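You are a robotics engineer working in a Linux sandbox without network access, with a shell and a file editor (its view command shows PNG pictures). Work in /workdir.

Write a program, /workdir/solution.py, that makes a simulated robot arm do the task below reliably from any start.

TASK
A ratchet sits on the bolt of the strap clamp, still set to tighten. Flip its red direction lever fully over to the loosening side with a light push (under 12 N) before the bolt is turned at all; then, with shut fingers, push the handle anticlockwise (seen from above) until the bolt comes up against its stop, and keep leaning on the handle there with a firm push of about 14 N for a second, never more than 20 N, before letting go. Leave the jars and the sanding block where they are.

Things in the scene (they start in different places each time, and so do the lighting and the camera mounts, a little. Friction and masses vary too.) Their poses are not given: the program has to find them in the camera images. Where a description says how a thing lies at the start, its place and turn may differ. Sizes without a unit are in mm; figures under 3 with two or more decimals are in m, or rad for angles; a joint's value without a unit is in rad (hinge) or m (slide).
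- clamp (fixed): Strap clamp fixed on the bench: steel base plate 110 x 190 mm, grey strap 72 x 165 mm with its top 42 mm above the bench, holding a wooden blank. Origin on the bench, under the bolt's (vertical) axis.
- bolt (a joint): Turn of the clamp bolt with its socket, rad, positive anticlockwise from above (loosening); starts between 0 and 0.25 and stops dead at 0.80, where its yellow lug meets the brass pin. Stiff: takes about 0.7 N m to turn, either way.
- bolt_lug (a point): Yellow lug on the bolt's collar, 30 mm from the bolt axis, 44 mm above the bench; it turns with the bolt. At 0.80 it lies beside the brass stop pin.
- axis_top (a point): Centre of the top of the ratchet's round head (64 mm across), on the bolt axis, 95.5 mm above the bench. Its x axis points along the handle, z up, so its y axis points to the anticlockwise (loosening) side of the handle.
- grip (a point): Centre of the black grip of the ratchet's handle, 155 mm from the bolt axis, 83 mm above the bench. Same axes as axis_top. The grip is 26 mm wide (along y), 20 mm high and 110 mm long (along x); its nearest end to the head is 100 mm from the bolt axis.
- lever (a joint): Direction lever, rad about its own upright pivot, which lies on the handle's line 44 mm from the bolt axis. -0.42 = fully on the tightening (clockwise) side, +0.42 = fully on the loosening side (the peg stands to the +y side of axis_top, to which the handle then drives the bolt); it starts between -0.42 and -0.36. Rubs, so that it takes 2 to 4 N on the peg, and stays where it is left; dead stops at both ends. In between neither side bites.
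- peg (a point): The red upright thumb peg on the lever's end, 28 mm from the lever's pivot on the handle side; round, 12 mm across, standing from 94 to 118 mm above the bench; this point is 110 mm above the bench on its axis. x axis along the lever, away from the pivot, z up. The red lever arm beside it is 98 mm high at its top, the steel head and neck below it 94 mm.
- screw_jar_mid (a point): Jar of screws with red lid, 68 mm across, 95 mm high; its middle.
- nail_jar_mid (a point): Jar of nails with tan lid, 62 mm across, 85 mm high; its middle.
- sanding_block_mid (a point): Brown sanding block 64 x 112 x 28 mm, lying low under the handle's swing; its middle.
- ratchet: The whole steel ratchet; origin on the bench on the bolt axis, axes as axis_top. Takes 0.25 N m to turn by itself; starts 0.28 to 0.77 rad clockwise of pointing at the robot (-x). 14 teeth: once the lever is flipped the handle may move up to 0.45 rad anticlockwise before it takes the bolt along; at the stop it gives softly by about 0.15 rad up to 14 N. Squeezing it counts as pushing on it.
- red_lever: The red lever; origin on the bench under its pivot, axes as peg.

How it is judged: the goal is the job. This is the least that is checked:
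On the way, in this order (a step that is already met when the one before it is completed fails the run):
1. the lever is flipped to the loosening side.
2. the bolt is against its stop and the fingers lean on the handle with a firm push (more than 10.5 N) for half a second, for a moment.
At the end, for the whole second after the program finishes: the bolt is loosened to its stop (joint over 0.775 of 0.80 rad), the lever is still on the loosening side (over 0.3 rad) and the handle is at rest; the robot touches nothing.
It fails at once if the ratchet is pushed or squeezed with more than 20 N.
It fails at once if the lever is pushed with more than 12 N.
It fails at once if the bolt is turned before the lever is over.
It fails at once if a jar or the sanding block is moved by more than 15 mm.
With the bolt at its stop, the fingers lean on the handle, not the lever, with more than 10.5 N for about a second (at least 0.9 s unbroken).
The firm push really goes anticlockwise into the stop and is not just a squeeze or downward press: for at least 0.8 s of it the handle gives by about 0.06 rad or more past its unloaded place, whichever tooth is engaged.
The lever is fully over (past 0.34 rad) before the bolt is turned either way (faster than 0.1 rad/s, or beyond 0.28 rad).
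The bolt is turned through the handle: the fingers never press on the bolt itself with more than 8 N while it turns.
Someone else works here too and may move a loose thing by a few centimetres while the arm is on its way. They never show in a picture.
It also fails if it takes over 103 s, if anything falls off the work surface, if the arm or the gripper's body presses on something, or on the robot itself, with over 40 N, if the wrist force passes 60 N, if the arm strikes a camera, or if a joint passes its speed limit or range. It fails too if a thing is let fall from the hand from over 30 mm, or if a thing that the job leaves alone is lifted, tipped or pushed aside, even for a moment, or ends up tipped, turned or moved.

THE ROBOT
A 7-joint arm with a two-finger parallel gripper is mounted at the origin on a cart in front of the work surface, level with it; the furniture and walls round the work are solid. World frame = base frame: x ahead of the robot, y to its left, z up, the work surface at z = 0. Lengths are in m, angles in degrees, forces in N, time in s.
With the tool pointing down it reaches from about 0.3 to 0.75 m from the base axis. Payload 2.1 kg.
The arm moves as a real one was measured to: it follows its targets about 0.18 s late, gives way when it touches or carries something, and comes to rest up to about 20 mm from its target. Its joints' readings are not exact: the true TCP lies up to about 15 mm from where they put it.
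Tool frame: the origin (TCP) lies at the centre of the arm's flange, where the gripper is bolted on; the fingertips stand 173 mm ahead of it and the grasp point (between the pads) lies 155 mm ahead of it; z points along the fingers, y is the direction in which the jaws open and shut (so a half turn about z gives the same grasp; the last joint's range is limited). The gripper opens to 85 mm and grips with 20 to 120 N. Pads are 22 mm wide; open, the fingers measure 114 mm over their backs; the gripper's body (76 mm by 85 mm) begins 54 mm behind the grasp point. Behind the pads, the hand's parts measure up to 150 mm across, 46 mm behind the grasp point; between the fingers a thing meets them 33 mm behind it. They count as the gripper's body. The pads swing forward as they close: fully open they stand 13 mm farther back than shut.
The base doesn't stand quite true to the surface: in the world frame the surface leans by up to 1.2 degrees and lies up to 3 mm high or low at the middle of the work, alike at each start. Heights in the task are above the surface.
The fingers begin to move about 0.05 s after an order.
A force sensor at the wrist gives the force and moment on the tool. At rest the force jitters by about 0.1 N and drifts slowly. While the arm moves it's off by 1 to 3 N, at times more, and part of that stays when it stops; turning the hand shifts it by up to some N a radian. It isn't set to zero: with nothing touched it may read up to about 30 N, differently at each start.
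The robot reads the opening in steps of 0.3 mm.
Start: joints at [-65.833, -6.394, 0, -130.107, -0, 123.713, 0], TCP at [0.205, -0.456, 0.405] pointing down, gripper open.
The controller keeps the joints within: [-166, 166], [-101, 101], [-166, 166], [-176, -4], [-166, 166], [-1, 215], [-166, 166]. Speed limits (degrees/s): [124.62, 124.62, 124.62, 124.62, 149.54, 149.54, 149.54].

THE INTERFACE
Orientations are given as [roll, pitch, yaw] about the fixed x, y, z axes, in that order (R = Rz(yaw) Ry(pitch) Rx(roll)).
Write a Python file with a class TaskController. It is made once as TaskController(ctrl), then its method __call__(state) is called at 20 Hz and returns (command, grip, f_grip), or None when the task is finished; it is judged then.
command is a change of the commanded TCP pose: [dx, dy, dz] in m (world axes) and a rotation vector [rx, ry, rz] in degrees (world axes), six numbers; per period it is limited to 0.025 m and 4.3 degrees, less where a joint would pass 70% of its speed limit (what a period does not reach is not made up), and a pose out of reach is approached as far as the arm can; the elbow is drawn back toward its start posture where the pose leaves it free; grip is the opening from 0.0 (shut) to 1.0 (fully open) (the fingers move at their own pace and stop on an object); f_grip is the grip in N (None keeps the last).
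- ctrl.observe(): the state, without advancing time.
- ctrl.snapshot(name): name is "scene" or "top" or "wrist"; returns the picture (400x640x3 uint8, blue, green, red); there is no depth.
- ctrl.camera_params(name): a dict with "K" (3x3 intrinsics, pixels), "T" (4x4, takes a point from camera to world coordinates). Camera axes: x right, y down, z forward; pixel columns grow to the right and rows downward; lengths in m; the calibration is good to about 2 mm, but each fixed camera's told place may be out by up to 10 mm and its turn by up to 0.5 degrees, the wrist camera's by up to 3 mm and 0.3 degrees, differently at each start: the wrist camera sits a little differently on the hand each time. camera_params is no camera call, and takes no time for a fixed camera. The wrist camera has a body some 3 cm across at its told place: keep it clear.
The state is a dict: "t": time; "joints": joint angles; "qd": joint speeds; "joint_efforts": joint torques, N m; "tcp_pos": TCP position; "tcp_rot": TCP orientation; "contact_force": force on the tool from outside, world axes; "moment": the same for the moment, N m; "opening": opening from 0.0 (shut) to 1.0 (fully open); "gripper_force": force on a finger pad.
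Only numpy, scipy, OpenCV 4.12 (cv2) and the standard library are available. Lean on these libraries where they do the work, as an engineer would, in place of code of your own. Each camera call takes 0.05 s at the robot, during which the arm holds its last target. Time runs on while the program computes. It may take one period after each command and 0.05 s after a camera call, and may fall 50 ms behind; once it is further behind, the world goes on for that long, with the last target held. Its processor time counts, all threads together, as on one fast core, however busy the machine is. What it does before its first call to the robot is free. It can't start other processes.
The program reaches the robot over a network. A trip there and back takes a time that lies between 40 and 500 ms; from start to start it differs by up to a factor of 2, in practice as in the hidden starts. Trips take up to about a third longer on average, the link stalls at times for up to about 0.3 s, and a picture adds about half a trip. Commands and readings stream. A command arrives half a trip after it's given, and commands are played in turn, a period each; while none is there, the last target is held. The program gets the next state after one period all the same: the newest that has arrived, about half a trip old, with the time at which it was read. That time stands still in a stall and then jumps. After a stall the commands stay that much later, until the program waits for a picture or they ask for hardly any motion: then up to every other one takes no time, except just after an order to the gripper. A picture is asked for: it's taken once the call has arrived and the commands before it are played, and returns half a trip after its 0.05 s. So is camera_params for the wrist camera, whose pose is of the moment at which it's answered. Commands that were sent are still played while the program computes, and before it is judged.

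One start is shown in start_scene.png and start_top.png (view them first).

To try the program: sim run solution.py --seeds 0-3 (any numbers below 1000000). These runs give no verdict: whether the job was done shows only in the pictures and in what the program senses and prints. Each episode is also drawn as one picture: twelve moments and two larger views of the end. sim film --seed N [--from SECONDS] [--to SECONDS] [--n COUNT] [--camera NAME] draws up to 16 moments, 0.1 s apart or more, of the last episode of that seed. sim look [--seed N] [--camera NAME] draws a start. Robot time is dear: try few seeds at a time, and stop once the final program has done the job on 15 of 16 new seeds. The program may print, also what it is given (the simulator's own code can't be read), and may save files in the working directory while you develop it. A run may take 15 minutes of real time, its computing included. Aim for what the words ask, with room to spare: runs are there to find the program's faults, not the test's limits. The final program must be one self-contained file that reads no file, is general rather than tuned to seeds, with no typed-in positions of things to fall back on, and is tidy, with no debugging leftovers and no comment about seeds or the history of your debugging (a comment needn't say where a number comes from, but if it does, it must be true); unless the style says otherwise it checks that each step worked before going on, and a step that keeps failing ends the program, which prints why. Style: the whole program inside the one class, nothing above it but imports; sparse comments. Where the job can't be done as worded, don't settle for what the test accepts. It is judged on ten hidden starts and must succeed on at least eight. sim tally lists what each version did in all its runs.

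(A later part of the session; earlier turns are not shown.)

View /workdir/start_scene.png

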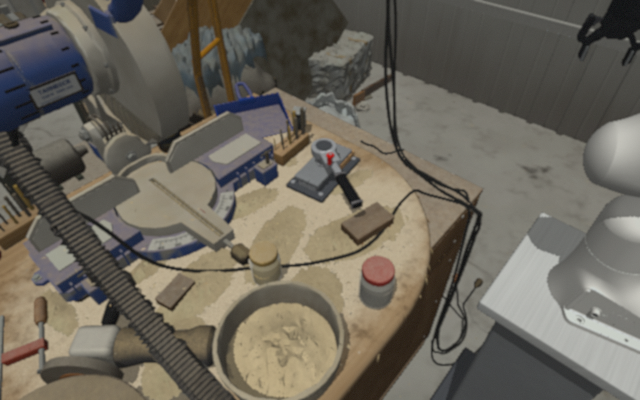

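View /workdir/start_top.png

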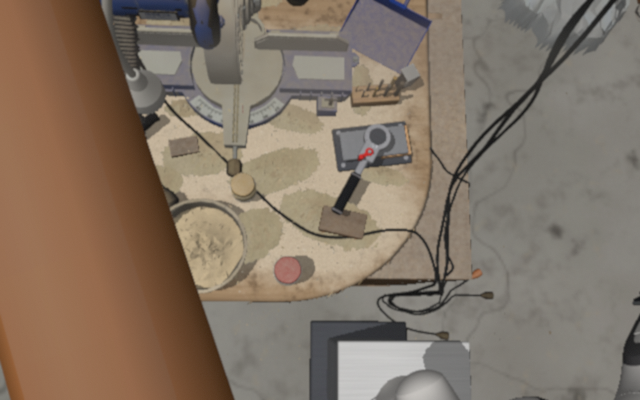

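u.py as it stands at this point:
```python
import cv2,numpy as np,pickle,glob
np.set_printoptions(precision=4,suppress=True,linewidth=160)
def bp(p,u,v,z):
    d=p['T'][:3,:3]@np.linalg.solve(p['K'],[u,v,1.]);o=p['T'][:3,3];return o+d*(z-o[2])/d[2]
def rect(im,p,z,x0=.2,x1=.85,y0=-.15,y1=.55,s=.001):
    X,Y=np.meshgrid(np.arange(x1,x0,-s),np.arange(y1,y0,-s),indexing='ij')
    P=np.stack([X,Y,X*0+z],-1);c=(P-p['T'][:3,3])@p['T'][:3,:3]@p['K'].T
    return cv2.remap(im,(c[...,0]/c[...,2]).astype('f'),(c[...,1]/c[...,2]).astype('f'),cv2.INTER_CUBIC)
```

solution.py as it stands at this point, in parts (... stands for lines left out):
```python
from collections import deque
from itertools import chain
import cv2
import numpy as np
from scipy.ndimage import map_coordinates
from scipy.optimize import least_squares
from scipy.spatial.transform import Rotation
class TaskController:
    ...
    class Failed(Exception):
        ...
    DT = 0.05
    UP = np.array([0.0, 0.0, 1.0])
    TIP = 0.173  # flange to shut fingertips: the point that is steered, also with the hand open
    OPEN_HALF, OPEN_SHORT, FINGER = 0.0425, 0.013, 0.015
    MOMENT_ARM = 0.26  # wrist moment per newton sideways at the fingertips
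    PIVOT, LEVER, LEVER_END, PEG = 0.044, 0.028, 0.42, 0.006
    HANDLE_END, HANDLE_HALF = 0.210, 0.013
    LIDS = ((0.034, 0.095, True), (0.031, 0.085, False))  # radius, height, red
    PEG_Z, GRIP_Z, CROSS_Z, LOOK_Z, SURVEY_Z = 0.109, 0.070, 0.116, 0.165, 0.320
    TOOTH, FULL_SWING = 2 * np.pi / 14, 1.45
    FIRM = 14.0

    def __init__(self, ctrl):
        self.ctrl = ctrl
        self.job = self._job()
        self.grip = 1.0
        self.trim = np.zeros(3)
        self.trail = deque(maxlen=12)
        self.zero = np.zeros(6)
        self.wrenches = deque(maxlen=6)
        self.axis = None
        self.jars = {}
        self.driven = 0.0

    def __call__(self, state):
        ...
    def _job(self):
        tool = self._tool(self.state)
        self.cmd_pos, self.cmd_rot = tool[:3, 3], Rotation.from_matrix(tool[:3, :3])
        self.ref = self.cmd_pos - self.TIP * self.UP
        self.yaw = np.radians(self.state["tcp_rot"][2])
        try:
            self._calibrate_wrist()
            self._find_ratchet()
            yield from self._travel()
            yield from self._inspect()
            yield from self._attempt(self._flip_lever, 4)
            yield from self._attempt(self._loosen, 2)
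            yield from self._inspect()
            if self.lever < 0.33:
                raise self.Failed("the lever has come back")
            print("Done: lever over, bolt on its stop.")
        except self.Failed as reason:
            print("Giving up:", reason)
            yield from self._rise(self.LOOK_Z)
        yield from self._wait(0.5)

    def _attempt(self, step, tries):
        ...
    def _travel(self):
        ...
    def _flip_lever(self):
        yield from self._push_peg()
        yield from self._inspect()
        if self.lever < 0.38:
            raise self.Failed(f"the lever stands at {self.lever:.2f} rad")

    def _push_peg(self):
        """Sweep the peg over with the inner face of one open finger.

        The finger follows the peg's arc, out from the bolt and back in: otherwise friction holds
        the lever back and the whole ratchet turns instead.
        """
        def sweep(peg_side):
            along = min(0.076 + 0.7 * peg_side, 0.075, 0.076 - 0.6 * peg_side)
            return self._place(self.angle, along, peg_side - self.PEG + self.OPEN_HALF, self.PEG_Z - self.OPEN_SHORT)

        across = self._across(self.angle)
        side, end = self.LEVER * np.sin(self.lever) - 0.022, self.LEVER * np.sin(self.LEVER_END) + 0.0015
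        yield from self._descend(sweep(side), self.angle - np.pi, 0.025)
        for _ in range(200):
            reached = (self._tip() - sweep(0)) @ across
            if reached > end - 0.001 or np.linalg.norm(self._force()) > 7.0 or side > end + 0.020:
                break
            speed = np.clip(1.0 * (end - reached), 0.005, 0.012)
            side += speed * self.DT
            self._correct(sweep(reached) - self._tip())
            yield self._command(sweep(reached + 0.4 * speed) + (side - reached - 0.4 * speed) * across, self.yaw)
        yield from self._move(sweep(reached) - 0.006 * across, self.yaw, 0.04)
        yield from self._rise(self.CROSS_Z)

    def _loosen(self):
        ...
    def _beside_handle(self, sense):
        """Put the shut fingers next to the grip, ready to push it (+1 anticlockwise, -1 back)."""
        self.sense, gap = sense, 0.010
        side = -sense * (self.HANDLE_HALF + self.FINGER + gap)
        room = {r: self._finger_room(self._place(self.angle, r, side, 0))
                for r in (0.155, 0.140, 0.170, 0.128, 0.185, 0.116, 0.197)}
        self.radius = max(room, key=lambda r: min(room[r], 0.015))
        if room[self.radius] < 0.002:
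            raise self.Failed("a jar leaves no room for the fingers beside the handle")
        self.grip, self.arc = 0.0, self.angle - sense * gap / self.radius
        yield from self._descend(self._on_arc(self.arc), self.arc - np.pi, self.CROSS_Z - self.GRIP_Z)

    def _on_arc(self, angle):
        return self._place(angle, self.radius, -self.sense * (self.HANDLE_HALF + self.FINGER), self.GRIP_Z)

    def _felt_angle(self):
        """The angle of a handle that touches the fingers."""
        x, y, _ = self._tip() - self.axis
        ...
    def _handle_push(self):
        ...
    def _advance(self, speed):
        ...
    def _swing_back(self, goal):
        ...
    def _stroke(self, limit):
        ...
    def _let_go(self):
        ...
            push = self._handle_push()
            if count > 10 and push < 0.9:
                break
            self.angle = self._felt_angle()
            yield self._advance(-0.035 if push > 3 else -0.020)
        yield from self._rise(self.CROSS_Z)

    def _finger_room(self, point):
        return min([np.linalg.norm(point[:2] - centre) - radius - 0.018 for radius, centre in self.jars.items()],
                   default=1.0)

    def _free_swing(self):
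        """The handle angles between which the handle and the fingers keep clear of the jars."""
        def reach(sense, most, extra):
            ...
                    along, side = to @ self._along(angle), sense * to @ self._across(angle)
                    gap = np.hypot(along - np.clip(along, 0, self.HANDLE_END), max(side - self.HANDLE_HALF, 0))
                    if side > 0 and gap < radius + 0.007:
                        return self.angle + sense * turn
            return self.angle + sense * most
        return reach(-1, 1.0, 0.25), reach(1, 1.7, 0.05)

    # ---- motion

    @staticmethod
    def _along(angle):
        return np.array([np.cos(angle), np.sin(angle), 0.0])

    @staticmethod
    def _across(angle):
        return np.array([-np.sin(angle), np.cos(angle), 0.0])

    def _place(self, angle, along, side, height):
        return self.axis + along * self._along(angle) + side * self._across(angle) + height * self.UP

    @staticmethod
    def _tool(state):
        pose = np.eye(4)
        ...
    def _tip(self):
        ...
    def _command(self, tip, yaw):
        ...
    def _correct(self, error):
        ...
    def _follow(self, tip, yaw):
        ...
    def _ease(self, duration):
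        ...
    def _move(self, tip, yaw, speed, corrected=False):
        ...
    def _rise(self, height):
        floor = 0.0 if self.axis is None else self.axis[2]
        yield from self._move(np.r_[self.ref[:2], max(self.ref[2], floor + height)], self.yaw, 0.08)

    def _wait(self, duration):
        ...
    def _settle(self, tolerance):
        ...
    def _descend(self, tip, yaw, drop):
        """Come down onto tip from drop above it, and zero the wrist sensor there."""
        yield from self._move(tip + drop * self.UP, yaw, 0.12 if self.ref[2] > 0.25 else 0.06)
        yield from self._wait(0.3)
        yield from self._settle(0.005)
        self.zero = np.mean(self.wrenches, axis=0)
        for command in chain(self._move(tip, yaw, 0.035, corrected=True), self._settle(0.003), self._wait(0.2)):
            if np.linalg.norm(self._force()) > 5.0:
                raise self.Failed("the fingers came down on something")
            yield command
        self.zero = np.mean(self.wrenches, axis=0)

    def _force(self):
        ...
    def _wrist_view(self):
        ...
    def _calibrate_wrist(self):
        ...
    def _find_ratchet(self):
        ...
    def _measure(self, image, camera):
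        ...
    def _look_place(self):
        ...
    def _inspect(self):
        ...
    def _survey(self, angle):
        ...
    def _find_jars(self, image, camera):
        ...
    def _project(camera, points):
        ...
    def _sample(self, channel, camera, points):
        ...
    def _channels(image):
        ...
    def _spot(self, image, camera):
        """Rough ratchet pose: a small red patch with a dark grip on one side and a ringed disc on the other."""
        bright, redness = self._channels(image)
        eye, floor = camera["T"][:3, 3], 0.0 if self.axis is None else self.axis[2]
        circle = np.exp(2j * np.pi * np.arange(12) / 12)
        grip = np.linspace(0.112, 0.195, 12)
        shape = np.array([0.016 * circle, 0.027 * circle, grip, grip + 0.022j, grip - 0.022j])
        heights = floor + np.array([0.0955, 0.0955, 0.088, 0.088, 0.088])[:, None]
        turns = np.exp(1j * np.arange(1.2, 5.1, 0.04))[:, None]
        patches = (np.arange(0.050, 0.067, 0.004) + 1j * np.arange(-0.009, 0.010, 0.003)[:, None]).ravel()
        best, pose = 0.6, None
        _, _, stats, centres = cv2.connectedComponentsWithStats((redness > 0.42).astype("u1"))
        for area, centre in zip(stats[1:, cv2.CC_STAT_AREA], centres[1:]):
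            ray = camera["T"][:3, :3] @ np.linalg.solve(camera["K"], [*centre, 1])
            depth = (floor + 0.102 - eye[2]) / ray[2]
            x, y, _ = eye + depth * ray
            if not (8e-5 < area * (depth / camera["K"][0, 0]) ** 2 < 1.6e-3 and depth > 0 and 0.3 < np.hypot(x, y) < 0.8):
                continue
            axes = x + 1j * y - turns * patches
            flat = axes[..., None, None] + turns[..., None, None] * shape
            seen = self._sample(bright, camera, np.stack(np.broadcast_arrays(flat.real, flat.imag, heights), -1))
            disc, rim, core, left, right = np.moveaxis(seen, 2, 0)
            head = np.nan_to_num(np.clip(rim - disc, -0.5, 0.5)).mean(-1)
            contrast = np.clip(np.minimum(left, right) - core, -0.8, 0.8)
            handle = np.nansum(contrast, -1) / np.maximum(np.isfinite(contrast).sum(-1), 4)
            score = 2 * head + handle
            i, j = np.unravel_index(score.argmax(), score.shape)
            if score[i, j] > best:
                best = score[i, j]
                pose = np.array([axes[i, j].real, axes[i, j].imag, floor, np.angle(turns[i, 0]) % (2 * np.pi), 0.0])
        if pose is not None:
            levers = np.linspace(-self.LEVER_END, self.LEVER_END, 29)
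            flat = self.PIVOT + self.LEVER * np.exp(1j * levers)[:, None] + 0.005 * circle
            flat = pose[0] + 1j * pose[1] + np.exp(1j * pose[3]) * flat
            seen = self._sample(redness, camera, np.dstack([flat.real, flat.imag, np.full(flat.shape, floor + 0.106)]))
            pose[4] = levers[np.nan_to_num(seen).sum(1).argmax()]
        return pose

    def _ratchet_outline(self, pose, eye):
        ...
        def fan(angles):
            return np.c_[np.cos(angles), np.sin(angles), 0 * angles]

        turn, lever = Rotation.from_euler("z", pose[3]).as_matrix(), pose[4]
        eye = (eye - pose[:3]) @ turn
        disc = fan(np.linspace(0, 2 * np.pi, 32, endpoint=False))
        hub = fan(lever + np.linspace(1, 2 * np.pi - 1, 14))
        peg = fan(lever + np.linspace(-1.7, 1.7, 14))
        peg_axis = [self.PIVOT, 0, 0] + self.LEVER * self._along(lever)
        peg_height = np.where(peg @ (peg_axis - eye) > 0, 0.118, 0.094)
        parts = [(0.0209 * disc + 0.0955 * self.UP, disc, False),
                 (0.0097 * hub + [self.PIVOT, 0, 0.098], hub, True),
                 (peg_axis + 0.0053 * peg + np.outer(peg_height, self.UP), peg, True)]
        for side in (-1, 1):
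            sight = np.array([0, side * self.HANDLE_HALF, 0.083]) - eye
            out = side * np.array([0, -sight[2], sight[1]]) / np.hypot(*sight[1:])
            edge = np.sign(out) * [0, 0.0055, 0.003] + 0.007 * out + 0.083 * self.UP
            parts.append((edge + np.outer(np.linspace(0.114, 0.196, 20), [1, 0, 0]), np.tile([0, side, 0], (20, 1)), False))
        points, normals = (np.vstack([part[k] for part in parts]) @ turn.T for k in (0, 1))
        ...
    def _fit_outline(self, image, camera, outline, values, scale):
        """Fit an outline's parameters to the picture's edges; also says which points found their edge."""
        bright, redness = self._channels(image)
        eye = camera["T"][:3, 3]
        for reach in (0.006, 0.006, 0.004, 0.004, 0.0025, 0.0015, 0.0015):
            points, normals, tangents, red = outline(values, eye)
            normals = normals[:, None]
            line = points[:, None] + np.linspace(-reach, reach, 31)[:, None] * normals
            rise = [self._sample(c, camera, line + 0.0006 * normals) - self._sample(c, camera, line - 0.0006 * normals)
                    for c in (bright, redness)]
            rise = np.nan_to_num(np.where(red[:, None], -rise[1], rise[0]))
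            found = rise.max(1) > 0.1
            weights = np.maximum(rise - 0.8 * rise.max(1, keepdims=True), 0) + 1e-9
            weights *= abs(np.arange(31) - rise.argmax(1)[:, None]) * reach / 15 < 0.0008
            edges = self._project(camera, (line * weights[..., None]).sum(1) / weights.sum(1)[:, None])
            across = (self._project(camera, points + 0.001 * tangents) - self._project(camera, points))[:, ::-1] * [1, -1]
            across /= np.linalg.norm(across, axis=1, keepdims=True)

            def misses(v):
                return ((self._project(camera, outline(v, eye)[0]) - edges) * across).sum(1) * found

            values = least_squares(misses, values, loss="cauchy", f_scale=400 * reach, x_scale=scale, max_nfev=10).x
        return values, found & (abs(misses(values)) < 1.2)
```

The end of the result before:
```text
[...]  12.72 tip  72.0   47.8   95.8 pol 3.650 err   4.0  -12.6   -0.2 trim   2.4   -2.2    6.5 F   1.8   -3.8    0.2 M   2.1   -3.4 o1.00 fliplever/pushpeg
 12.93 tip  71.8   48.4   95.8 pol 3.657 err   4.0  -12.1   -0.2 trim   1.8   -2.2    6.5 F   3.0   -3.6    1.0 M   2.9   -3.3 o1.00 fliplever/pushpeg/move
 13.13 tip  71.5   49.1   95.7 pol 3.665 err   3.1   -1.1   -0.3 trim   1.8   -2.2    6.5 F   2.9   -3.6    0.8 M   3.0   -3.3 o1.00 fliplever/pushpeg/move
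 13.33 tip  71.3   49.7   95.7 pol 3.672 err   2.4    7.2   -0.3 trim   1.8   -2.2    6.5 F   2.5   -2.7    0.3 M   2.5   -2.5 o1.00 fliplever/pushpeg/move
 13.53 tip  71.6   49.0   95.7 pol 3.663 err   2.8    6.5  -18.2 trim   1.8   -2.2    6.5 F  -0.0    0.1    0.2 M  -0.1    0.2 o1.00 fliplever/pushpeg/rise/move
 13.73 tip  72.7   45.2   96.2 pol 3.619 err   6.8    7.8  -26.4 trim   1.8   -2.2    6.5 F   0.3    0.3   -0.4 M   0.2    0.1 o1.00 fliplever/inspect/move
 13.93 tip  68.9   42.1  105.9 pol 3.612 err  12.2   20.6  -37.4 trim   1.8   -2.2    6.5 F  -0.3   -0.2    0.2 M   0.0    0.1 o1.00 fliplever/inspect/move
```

```bash
cd /workdir; cat > edit4.py <<'E'
s=open('solution.py').read()
def rep(a,b):
    global s
    assert s.count(a)==1,(a,s.count(a)); s=s.replace(a,b)
def block(a,b,t):
    global s
    i=s.index(a); j=s.index(b,i); s=s[:i]+t+s[j:]
rep("        self.driven = 0.0\n","        self.overtravel = 0.0\n        self.driven = 0.0\n")
rep("        if self.lever < 0.38:\n","        if self.lever < 0.38:\n            self.overtravel += 0.0015\n")
rep('''        side, end = self.LEVER * np.sin(self.lever) - 0.022, self.LEVER * np.sin(self.LEVER_END) + 0.0015
''','''        side = self.LEVER * np.sin(self.lever) - 0.022
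        end = self.LEVER * np.sin(self.LEVER_END) + self.overtravel - 0.0015  # the arm's lag makes up the rest
''')
rep("reached > end - 0.001 or","reached > end or")
rep("np.clip(1.0 * (end - reached), 0.005, 0.012)","np.clip(end - reached + 0.002, 0.005, 0.012)")
block('        self.sense, gap = sense','    def _on_arc','''        room, self.radius = self._finger_room(self.angle, sense)
        if room < 0.002:
            raise self.Failed("a jar leaves no room for the fingers beside the handle")
        self.grip, self.sense, self.arc = 0.0, sense, self.angle - sense * self.GAP / self.radius
        yield from self._descend(self._on_arc(self.arc), self.arc - np.pi, self.CROSS_Z - self.GRIP_Z)

''')
rep("    TOOTH, FULL_SWING","    GAP = 0.009  # between finger and grip on the way down\n    TOOTH, FULL_SWING")
block('    def _finger_room','    # ---- motion','''    def _jar_gap(self, angle, along, side):
        """Distance from the nearest jar to a rectangle whose extents are given in the handle's frame."""
        gaps = [1.0]
        for radius, centre in self.jars.items():
            at = np.array([self._along(angle), self._across(angle)])[:, :2] @ (centre - self.axis[:2])
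            gaps.append(np.linalg.norm(at - np.clip(at, *np.sort([along, side]).T)) - radius)
        return min(gaps)

    def _finger_room(self, angle, sense):
        """The room there is for the fingers beside the grip, and the best distance from the bolt for them."""
        side = -sense * (self.HANDLE_HALF + self.GAP + np.array([0, 2 * self.FINGER]))
        options = [(min(self._jar_gap(angle, (r - 0.013, r + 0.013), side), 0.015), r)
                   for r in (0.155, 0.140, 0.170, 0.128, 0.185, 0.116, 0.197)]
        return max(options, key=lambda option: option[0])

    def _free_swing(self):
        """The handle angles between which it clears the jars and the fingers can still get behind it."""
        def reach(sense, most):
            for angle in self.angle + sense * np.arange(0, most, 0.01):
                ahead = self._jar_gap(angle + sense * 0.05, (0, self.HANDLE_END), (0, sense * self.HANDLE_HALF))
                if ahead < 0.007 or self._finger_room(angle, -sense)[0] < 0.007:
                    break
            return angle
        return reach(-1, 0.8), reach(1, 1.7)

''')
rep("0.12 if self.ref[2] > 0.25 else 0.06","0.12 if self.ref[2] > 0.25 else 0.08")
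rep("        yield from self._wait(0.3)\n        yield from self._settle(0.005)","        yield from self._wait(0.15)\n        yield from self._settle(0.005)")
rep("0.035, corrected=True","0.042, corrected=True")
rep('''print("Done: lever over, bolt on its stop.")''','''print(f"Done: lever at {self.lever:.2f} rad, bolt on its stop after {self.driven:.2f} rad under load.")''')
open('solution.py','w').write(s)
E
python3 edit4.py; python3 -c "
from u import *
r=[]
for t in ('0.0946','0.0899','0.1101','0.1053'):
    log,pics=pickle.load(open(f'd/r_{t}.pk','rb'));a=pics[0][1];b=pics[-1][1]
    g=lambda i:cv2.cvtColor(i,cv2.COLOR_BGR2GRAY)
    r.append(cv2.resize(np.hstack([a[130:320,220:460],b[130:320,220:460],np.dstack([g(a),g(b),g(a)])[130:320,220:460]]),None,fx=1.7,fy=1.7))
cv2.imwrite('m.png',np.vstack(r))
from solution import TaskController as C
import time
c=C(None);c.axis=np.zeros(3)
for a,J in ((2.66,[(.175,.43,.034),(.204,-1.19,.031)]),(3.22,[(.212,.32,.034)]),(3.,[(.248,-.28,.034),(.193,-1.45,.031)]),(2.6,[(.165,-.69,.034)]),(2.6,[(.26,.4,.034)]),(2.6,[(.245,.6,.034)])):
    c.angle=a;c.jars={r:p*np.array([np.cos(a+f),np.sin(a+f)]) for p,f,r in J};t=time.time();print(np.array(c._free_swing())-a,c._finger_room(a,1),c._finger_room(a,-1),time.time()-t)
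"
```

View /workdir/m.png

```text
[-0.79  0.  ] (0.015, 0.155) (np.float64(0.002648980858508211), 0.116) 0.015880823135375977
[-0.79  0.02] (0.015, 0.155) (0.015, 0.14) 0.008248567581176758
[-0.1   1.69] (0.015, 0.155) (0.015, 0.155) 0.03486204147338867
[-0.24  1.69] (0.015, 0.155) (0.015, 0.155) 0.019472122192382812
[-0.79  1.69] (0.015, 0.155) (0.015, 0.155) 0.025115489959716797
[-0.79  0.4 ] (0.015, 0.155) (0.015, 0.155) 0.011904239654541016
```

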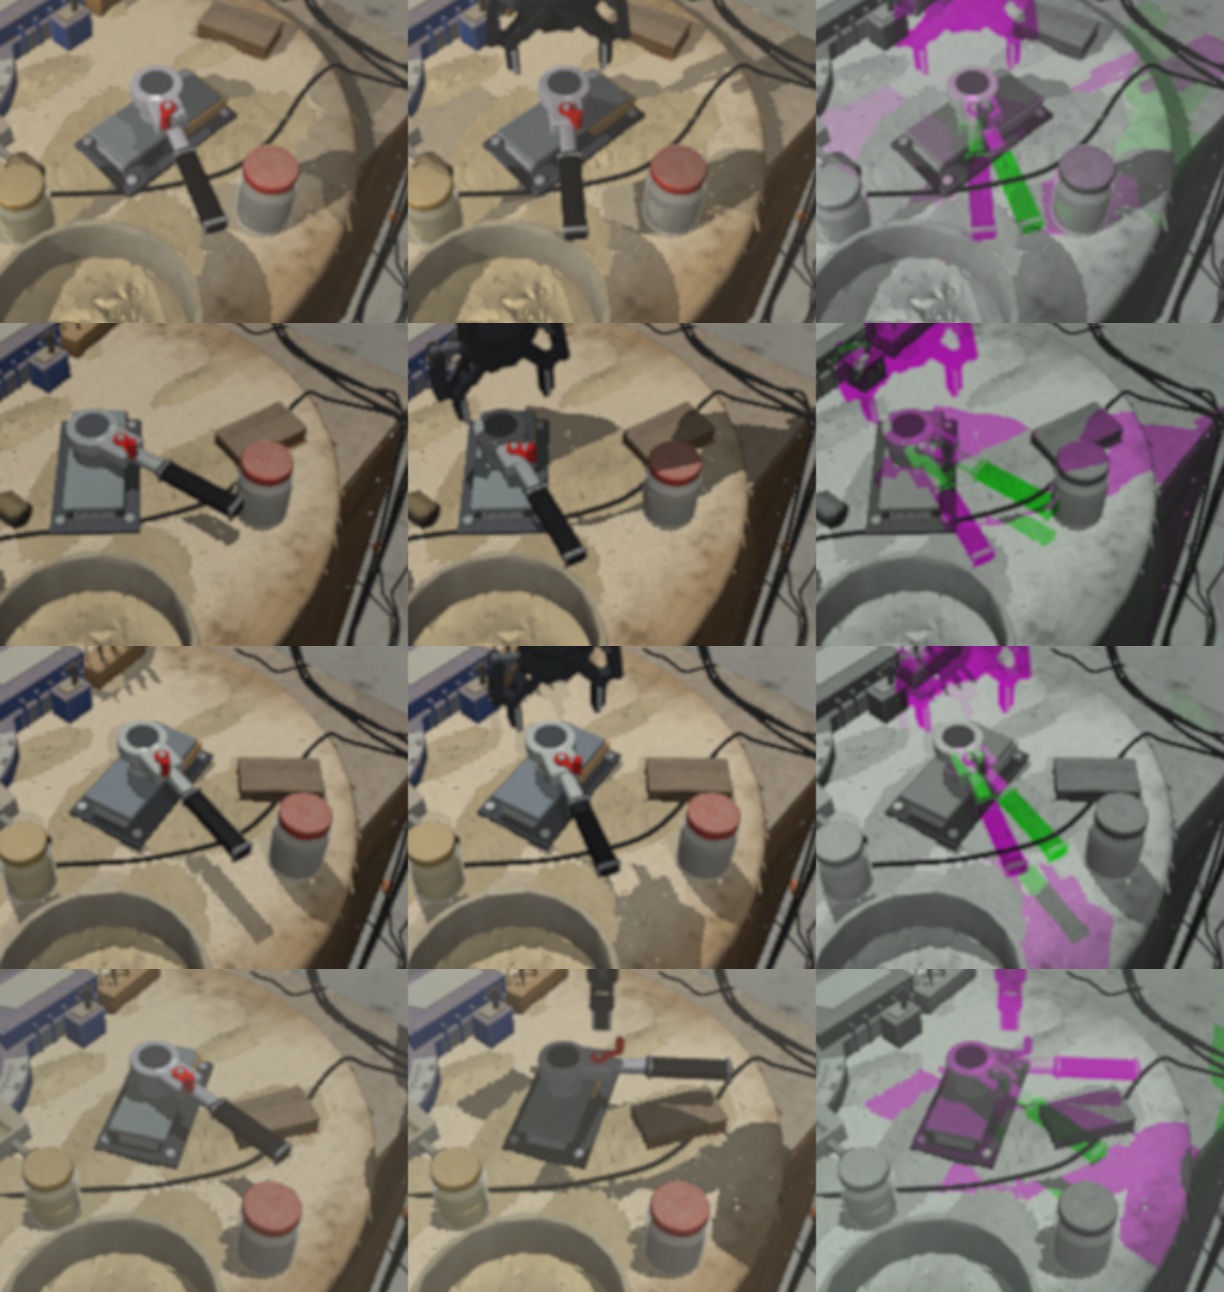

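```bash
cd /workdir; python3 - <<'E'
s=open('solution.py').read()
a='''        if room < 0.002:
            raise self.Failed("a jar leaves no room for the fingers beside the handle")
        self.grip, self.sense, self.arc = 0.0, sense, self.angle - sense * self.GAP / self.radius
'''
b='''        if room < -0.001:
            raise self.Failed("a jar leaves no room for the fingers beside the handle")
        gap = self.GAP - np.clip(0.008 - room, 0, 0.004)
        self.grip, self.sense, self.arc = 0.0, sense, self.angle - sense * gap / self.radius
'''
assert a in s; s=s.replace(a,b)
s=s.replace("        floor = 0.0 if self.axis is None else self.axis[2]\n        yield from self._move(np.r_[self.ref[:2], max(self.ref[2], floor + height)]","        yield from self._move(np.r_[self.ref[:2], max(self.ref[2], self._floor() + height)]")
s=s.replace('''camera["T"][:3, 3], 0.0 if self.axis is None else self.axis[2]''','''camera["T"][:3, 3], self._floor()''')
s=s.replace("    def _place(self","    def _floor(self):\n        return 0.0 if self.axis is None else self.axis[2]\n\n    def _place(self")
s=s.replace("        self.overtravel = 0.0\n        self.driven = 0.0\n","        self.overtravel = 0.0\n        self.driven = 0.0  # how far the handle has turned under load\n")
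open('solution.py','w').write(s)
E
sed -n 1,330p solution.py; awk 'length>120{print FILENAME": "FNR}' solution.py
```

```text
from collections import deque
from itertools import chain

import cv2
import numpy as np
from scipy.ndimage import map_coordinates
from scipy.optimize import least_squares
from scipy.spatial.transform import Rotation


class TaskController:
    """Flips the ratchet's lever, then pushes its handle until the bolt is on its stop.

    Motions are generators that yield one command a period. Places near the ratchet are given as
    (handle angle, distance along the handle, distance to its anticlockwise side, height).
    """

    class Failed(Exception):
        pass

    DT = 0.05
    UP = np.array([0.0, 0.0, 1.0])
    TIP = 0.173  # flange to shut fingertips: the point that is steered, also with the hand open
    OPEN_HALF, OPEN_SHORT, FINGER = 0.0425, 0.013, 0.015
    MOMENT_ARM = 0.26  # wrist moment per newton sideways at the fingertips
    PIVOT, LEVER, LEVER_END, PEG = 0.044, 0.028, 0.42, 0.006
    HANDLE_END, HANDLE_HALF = 0.210, 0.013
    LIDS = ((0.034, 0.095, True), (0.031, 0.085, False))  # radius, height, red
    PEG_Z, GRIP_Z, CROSS_Z, LOOK_Z, SURVEY_Z = 0.109, 0.070, 0.116, 0.165, 0.320
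    GAP = 0.009  # between finger and grip on the way down
    TOOTH, FULL_SWING = 2 * np.pi / 14, 1.45
    FIRM = 14.0

    def __init__(self, ctrl):
        self.ctrl = ctrl
        self.job = self._job()
        self.grip = 1.0
        self.trim = np.zeros(3)
        self.trail = deque(maxlen=12)
        self.zero = np.zeros(6)
        self.wrenches = deque(maxlen=6)
        self.axis = None
        self.jars = {}
        self.overtravel = 0.0
        self.driven = 0.0  # how far the handle has turned under load

    def __call__(self, state):
        self.state = state
        self.wrenches.append(np.r_[state["contact_force"], state["moment"]])
        command = next(self.job, None)
        return None if command is None else (command, self.grip, 60.0)

    # ---- the job

    def _job(self):
        tool = self._tool(self.state)
        self.cmd_pos, self.cmd_rot = tool[:3, 3], Rotation.from_matrix(tool[:3, :3])
        self.ref = self.cmd_pos - self.TIP * self.UP
        self.yaw = np.radians(self.state["tcp_rot"][2])
        try:
            self._calibrate_wrist()
            self._find_ratchet()
            yield from self._travel()
            yield from self._inspect()
            yield from self._attempt(self._flip_lever, 4)
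            yield from self._attempt(self._loosen, 2)
            yield from self._inspect()
            if self.lever < 0.33:
                raise self.Failed("the lever has come back")
            print(f"Done: lever at {self.lever:.2f} rad, bolt on its stop after {self.driven:.2f} rad under load.")
        except self.Failed as reason:
            print("Giving up:", reason)
            yield from self._rise(self.LOOK_Z)
        yield from self._wait(0.5)

    def _attempt(self, step, tries):
        for _ in range(tries - 1):
            try:
                return (yield from step())
            except self.Failed as reason:
                print("Trying again:", reason)
            yield from self._rise(self.CROSS_Z)
            yield from self._inspect()
        yield from step()

    def _travel(self):
        """Swing round the base at the start height, then come down over the ratchet."""
        a, b = (np.array([np.hypot(*p[:2]), np.arctan2(p[1], p[0]), p[2], yaw])
                for p, yaw in ((self.ref, self.yaw), (self._look_place(), self.angle - np.pi)))
        for u in self._ease(max(abs(b[1] - a[1]) / 0.6, abs(b[3] - a[3]) / 0.6)):
            radius, bearing, height, yaw = a + (b - a) * [u, u, u ** 8, u]
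            yield self._command([radius * np.cos(bearing), radius * np.sin(bearing), height], yaw)

    def _flip_lever(self):
        yield from self._push_peg()
        yield from self._inspect()
        if self.lever < 0.38:
            self.overtravel += 0.0015
            raise self.Failed(f"the lever stands at {self.lever:.2f} rad")

    def _push_peg(self):
        """Sweep the peg over with the inner face of one open finger.

        The finger follows the peg's arc, out from the bolt and back in: otherwise friction holds
        the lever back and the whole ratchet turns instead.
        """
        def sweep(peg_side):
            along = min(0.076 + 0.7 * peg_side, 0.075, 0.076 - 0.6 * peg_side)
            return self._place(self.angle, along, peg_side - self.PEG + self.OPEN_HALF, self.PEG_Z - self.OPEN_SHORT)

        across = self._across(self.angle)
        side = self.LEVER * np.sin(self.lever) - 0.022
        end = self.LEVER * np.sin(self.LEVER_END) + self.overtravel - 0.0015  # the arm's lag makes up the rest
        yield from self._descend(sweep(side), self.angle - np.pi, 0.025)
        for _ in range(200):
            reached = (self._tip() - sweep(0)) @ across
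            if reached > end or np.linalg.norm(self._force()) > 7.0 or side > end + 0.020:
                break
            speed = np.clip(end - reached + 0.002, 0.005, 0.012)
            side += speed * self.DT
            self._correct(sweep(reached) - self._tip())
            yield self._command(sweep(reached + 0.4 * speed) + (side - reached - 0.4 * speed) * across, self.yaw)
        yield from self._move(sweep(reached) - 0.006 * across, self.yaw, 0.04)
        yield from self._rise(self.CROSS_Z)

    def _loosen(self):
        """One stroke if there is room; if a jar stands in the swing, ratchet to and fro short of it."""
        yield from self._survey(self.angle + 0.35)
        if self._free_swing()[1] - self.angle < self.FULL_SWING:
            yield from self._survey(self.angle - 0.4)
        for _ in range(4):
            low, high = self._free_swing()
            if high - low < self.TOOTH + 0.15:
                raise self.Failed("the jars leave the handle too little room to ratchet")
            if high - self.angle < self.TOOTH + 0.1:
                yield from self._swing_back(max(low, high - self.TOOTH - 0.2))
            if (yield from self._stroke(high)):
                if self.driven < 0.4:
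                    raise self.Failed("the handle jammed before the bolt can have reached its stop")
                return
        raise self.Failed("the bolt has not reached its stop")

    # ---- pushing the handle

    def _beside_handle(self, sense):
        """Put the shut fingers next to the grip, ready to push it (+1 anticlockwise, -1 back)."""
        room, self.radius = self._finger_room(self.angle, sense)
        if room < -0.001:
            raise self.Failed("a jar leaves no room for the fingers beside the handle")
        gap = self.GAP - np.clip(0.008 - room, 0, 0.004)
        self.grip, self.sense, self.arc = 0.0, sense, self.angle - sense * gap / self.radius
        yield from self._descend(self._on_arc(self.arc), self.arc - np.pi, self.CROSS_Z - self.GRIP_Z)

    def _on_arc(self, angle):
        return self._place(angle, self.radius, -self.sense * (self.HANDLE_HALF + self.FINGER), self.GRIP_Z)

    def _felt_angle(self):
        """The angle of a handle that touches the fingers."""
        x, y, _ = self._tip() - self.axis
        return np.arctan2(y, x) % (2 * np.pi) + self.sense * np.arcsin((self.HANDLE_HALF + self.FINGER) / np.hypot(x, y))

    def _handle_push(self):
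        return -self.sense * self._force() @ self._across(self._felt_angle())

    def _advance(self, speed):
        """One period along the handle's arc, positive into the handle, yielding to forces off the arc."""
        angle = self._felt_angle()
        error, across = self._on_arc(angle) - self._tip() + self._force() / 450, self._across(angle)
        self._correct(error - (error @ across) * across)
        self.arc += self.sense * speed * self.DT / self.radius
        return self._command(self._on_arc(angle) + (self.arc - angle) * self.radius * across, angle - np.pi)

    def _swing_back(self, goal):
        """Click the ratchet clockwise to make room for a stroke."""
        yield from self._beside_handle(-1)
        for _ in range(200):
            left = (self._felt_angle() - goal) * self.radius
            if left < 0.004 or self._handle_push() > 3.5:
                break
            yield self._advance(np.clip(1.1 * left, 0.010, 0.035))
        yield from self._let_go()

    def _stroke(self, limit):
        """Push anticlockwise up to the limit; true once the fingers have leant on the stop."""
        yield from self._beside_handle(1)
        began = last = since = self.state["t"]
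        angle = self._felt_angle()
        while self.state["t"] - since < 1.0:
            now, before, angle = self.state["t"], angle, self._felt_angle()
            push, total, left = self._handle_push(), np.linalg.norm(self._force()), (limit - angle) * self.radius
            if push * self.radius > 0.5:
                self.driven += angle - before
            if push < self.FIRM - 1.0:
                since = now
            if left < 0.002 or now - began > 25:
                break
            speed = min(0.003 * (self.FIRM + 0.3 - max(push, total - 1.5)), 0.030, max(left, 0.006))
            yield self._advance(speed if now > last else 0.0)  # hold still while the link stalls
            last = now
        leant = self.state["t"] - since >= 1.0
        yield from self._let_go()
        return leant

    def _let_go(self):
        """Back off until the handle has sprung back and is free, then lift the fingers clear."""
        for count in range(120):
            push = self._handle_push()
            if count > 10 and push < 0.9:
                break
            self.angle = self._felt_angle()
            yield self._advance(-0.035 if push > 3 else -0.020)
        yield from self._rise(self.CROSS_Z)

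    def _jar_gap(self, angle, along, side):
        """Distance from the nearest jar to a rectangle whose extents are given in the handle's frame."""
        gaps = [1.0]
        for radius, centre in self.jars.items():
            at = np.array([self._along(angle), self._across(angle)])[:, :2] @ (centre - self.axis[:2])
            gaps.append(np.linalg.norm(at - np.clip(at, *np.sort([along, side]).T)) - radius)
        return min(gaps)

    def _finger_room(self, angle, sense):
        """The room there is for the fingers beside the grip, and the best distance from the bolt for them."""
        side = -sense * (self.HANDLE_HALF + self.GAP + np.array([0, 2 * self.FINGER]))
        options = [(min(self._jar_gap(angle, (r - 0.013, r + 0.013), side), 0.015), r)
                   for r in (0.155, 0.140, 0.170, 0.128, 0.185, 0.116, 0.197)]
        return max(options, key=lambda option: option[0])

    def _free_swing(self):
        """The handle angles between which it clears the jars and the fingers can still get behind it."""
        def reach(sense, most):
            for angle in self.angle + sense * np.arange(0, most, 0.01):
                ahead = self._jar_gap(angle + sense * 0.05, (0, self.HANDLE_END), (0, sense * self.HANDLE_HALF))
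                if ahead < 0.007 or self._finger_room(angle, -sense)[0] < 0.007:
                    break
            return angle
        return reach(-1, 0.8), reach(1, 1.7)

    # ---- motion

    @staticmethod
    def _along(angle):
        return np.array([np.cos(angle), np.sin(angle), 0.0])

    @staticmethod
    def _across(angle):
        return np.array([-np.sin(angle), np.cos(angle), 0.0])

    def _floor(self):
        return 0.0 if self.axis is None else self.axis[2]

    def _place(self, angle, along, side, height):
        return self.axis + along * self._along(angle) + side * self._across(angle) + height * self.UP

    @staticmethod
    def _tool(state):
        pose = np.eye(4)
        pose[:3, :3] = Rotation.from_euler("xyz", state["tcp_rot"], degrees=True).as_matrix()
        pose[:3, 3] = state["tcp_pos"]
        return pose

    def _tip(self):
        return (self._tool(self.state) @ [0, 0, self.TIP, 1])[:3]

    def _command(self, tip, yaw):
        self.ref, self.yaw = np.array(tip, float), yaw
        self.trail.append(self.ref)
        pos, rot = self.ref + self.TIP * self.UP + self.trim, Rotation.from_euler("xyz", [np.pi, 0, yaw])
        command = np.r_[pos - self.cmd_pos, (rot * self.cmd_rot.inv()).as_rotvec(degrees=True)]
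        self.cmd_pos, self.cmd_rot = pos, rot
        return command

    def _correct(self, error):
        """Integrate away the offset that joint friction leaves."""
        self.trim = np.clip(self.trim + 1.3 * self.DT * error, -0.025, 0.025)

    def _follow(self, tip, yaw):
        """Command tip, correcting against where the fingers were sent about one delay ago."""
        errors = np.array(self.trail)[:5] - self._tip()
        self._correct(errors[np.linalg.norm(errors, axis=1).argmin()])
        return self._command(tip, yaw)

    def _ease(self, duration):
        u = np.linspace(0, 1, int(max(duration, 0.3) / self.DT) + 1)[1:]
        return u * u * (3 - 2 * u)

    def _move(self, tip, yaw, speed, corrected=False):
        tip0, yaw0, send = self.ref, self.yaw, self._follow if corrected else self._command
        for u in self._ease(max(np.linalg.norm(tip - tip0) / speed, abs(yaw - yaw0) / 0.7)):
            yield send(tip0 + (tip - tip0) * u, yaw0 + (yaw - yaw0) * u)

    def _rise(self, height):
        yield from self._move(np.r_[self.ref[:2], max(self.ref[2], self._floor() + height)], self.yaw, 0.08)

    def _wait(self, duration):
        for _ in range(round(duration / self.DT)):
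            yield self._command(self.ref, self.yaw)

    def _settle(self, tolerance):
        for count in range(70):
            if count >= 8 and np.linalg.norm(self._tip() - self.ref) < tolerance:
                return
            yield self._follow(self.ref, self.yaw)
        if np.linalg.norm(self._tip() - self.ref) > 2 * tolerance:
            raise self.Failed("the arm does not get to its place")

    def _descend(self, tip, yaw, drop):
        """Come down onto tip from drop above it, and zero the wrist sensor there."""
        yield from self._move(tip + drop * self.UP, yaw, 0.12 if self.ref[2] > 0.25 else 0.08)
        yield from self._wait(0.15)
        yield from self._settle(0.005)
        self.zero = np.mean(self.wrenches, axis=0)
        for command in chain(self._move(tip, yaw, 0.042, corrected=True), self._settle(0.003), self._wait(0.2)):
            if np.linalg.norm(self._force()) > 5.0:
                raise self.Failed("the fingers came down on something")
            yield command
        self.zero = np.mean(self.wrenches, axis=0)

    def _force(self):
        """Force on the fingertips; its level part comes from the wrist moment, which drifts much less."""
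        wrench = np.mean(list(self.wrenches)[-2:], axis=0) - self.zero
        return np.array([-wrench[4] / self.MOMENT_ARM, wrench[3] / self.MOMENT_ARM, wrench[2]])

    # ---- seeing

    def _wrist_view(self):
        image = self.ctrl.snapshot("wrist")
        return image, {"K": self.wrist_k, "T": self._tool(self.ctrl.observe()) @ self.mount}

    def _calibrate_wrist(self):
solution.py: 160
solution.py: 442
solution.py: 486
solution.py: 506
```

```bash
cd /workdir; python3 - <<'E'
s=open('solution.py').read()
def rep(a,b):
    global s
    assert s.count(a)==1,a; s=s.replace(a,b)
rep('''        return np.arctan2(y, x) % (2 * np.pi) + self.sense * np.arcsin((self.HANDLE_HALF + self.FINGER) / np.hypot(x, y))
''','''        ahead = np.arcsin((self.HANDLE_HALF + self.FINGER) / np.hypot(x, y))
        return np.arctan2(y, x) % (2 * np.pi) + self.sense * ahead
''')
rep('''            if not (8e-5 < area * (depth / camera["K"][0, 0]) ** 2 < 1.6e-3 and depth > 0 and 0.3 < np.hypot(x, y) < 0.8):
''','''            size = area * (depth / camera["K"][0, 0]) ** 2
            if not (8e-5 < size < 1.6e-3 and depth > 0 and 0.3 < np.hypot(x, y) < 0.8):
''')
rep('''            parts.append((edge + np.outer(np.linspace(0.114, 0.196, 20), [1, 0, 0]), np.tile([0, side, 0], (20, 1)), False))
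''','''            line = edge + np.outer(np.linspace(0.114, 0.196, 20), [1, 0, 0])
            parts.append((line, np.tile([0, side, 0], (20, 1)), False))
''')
rep('''            across = (self._project(camera, points + 0.001 * tangents) - self._project(camera, points))[:, ::-1] * [1, -1]
            across /= np.linalg.norm(across, axis=1, keepdims=True)
''','''            along = self._project(camera, points + 0.001 * tangents) - self._project(camera, points)
            across = along[:, ::-1] * [1, -1] / np.linalg.norm(along, axis=1, keepdims=True)
''')
open('solution.py','w').write(s)
E
sim run solution.py --seeds 100-107
```

```text
seed 100: ran (37.45 s, 0.35 s of it while the program computed)
  peaks (forces smoothed over 0.04 s; joint_speed as a share of its limit): {'wrist_N': 14.38, 'joint_speed': 0.28}
  printed:
    Done: lever at 0.43 rad, bolt on its stop after 0.71 rad under load.
seed 101: ran (42.43 s, 0.47 s of it while the program computed)
  peaks (forces smoothed over 0.04 s; joint_speed as a share of its limit): {'wrist_N': 14.32, 'joint_speed': 0.27}
  printed:
    Done: lever at 0.42 rad, bolt on its stop after 0.89 rad under load.
seed 102: ran (40.32 s, 0.47 s of it while the program computed)
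  peaks (forces smoothed over 0.04 s; joint_speed as a share of its limit): {'wrist_N': 14.58, 'joint_speed': 0.28}
  printed:
    Done: lever at 0.43 rad, bolt on its stop after 0.78 rad under load.
seed 103: ran (28.4 s, 0.53 s of it while the program computed)
  peaks (forces smoothed over 0.04 s; joint_speed as a share of its limit): {'wrist_N': 3.65, 'joint_speed': 0.44}
  printed:
    Trying again: the jars leave the handle too little room to ratchet
    Giving up: the jars leave the handle too little room to ratchet
seed 104: ran (40.77 s, 0.51 s of it while the program computed)
  peaks (forces smoothed over 0.04 s; joint_speed as a share of its limit): {'wrist_N': 14.82, 'joint_speed': 0.27}
  printed:
    Done: lever at 0.43 rad, bolt on its stop after 0.87 rad under load.
seed 105: ran (38.71 s, 0.42 s of it while the program computed)
  peaks (forces smoothed over 0.04 s; joint_speed as a share of its limit): {'wrist_N': 14.29, 'joint_speed': 0.31}
  printed:
    Done: lever at 0.43 rad, bolt on its stop after 0.86 rad under load.
seed 106: ran (37.63 s, 0.43 s of it while the program computed)
  peaks (forces smoothed over 0.04 s; joint_speed as a share of its limit): {'wrist_N': 14.75, 'joint_speed': 0.26}
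  printed:
    Done: lever at 0.43 rad, bolt on its stop after 0.70 rad under load.
seed 107: ran (38.53 s, 0.42 s of it while the program computed)
  peaks (forces smoothed over 0.04 s; joint_speed as a share of its limit): {'wrist_N': 15.06, 'joint_speed': 0.28}
  printed:
    Done: lever at 0.43 rad, bolt on its stop after 0.83 rad under load.
seed 100 drawn, picture: /workdir/pics/film_21_100.png
seed 101 drawn, picture: /workdir/pics/film_21_101.png
seed 102 drawn, picture: /workdir/pics/film_21_102.png
seed 103 drawn, picture: /workdir/pics/film_21_103.png
seed 104 drawn, picture: /workdir/pics/film_21_104.png
seed 105 drawn, picture: /workdir/pics/film_21_105.png
seed 106 drawn, picture: /workdir/pics/film_21_106.png
seed 107 drawn, picture: /workdir/pics/film_21_107.png
8 run
```

View /workdir/pics/film_21_103.png

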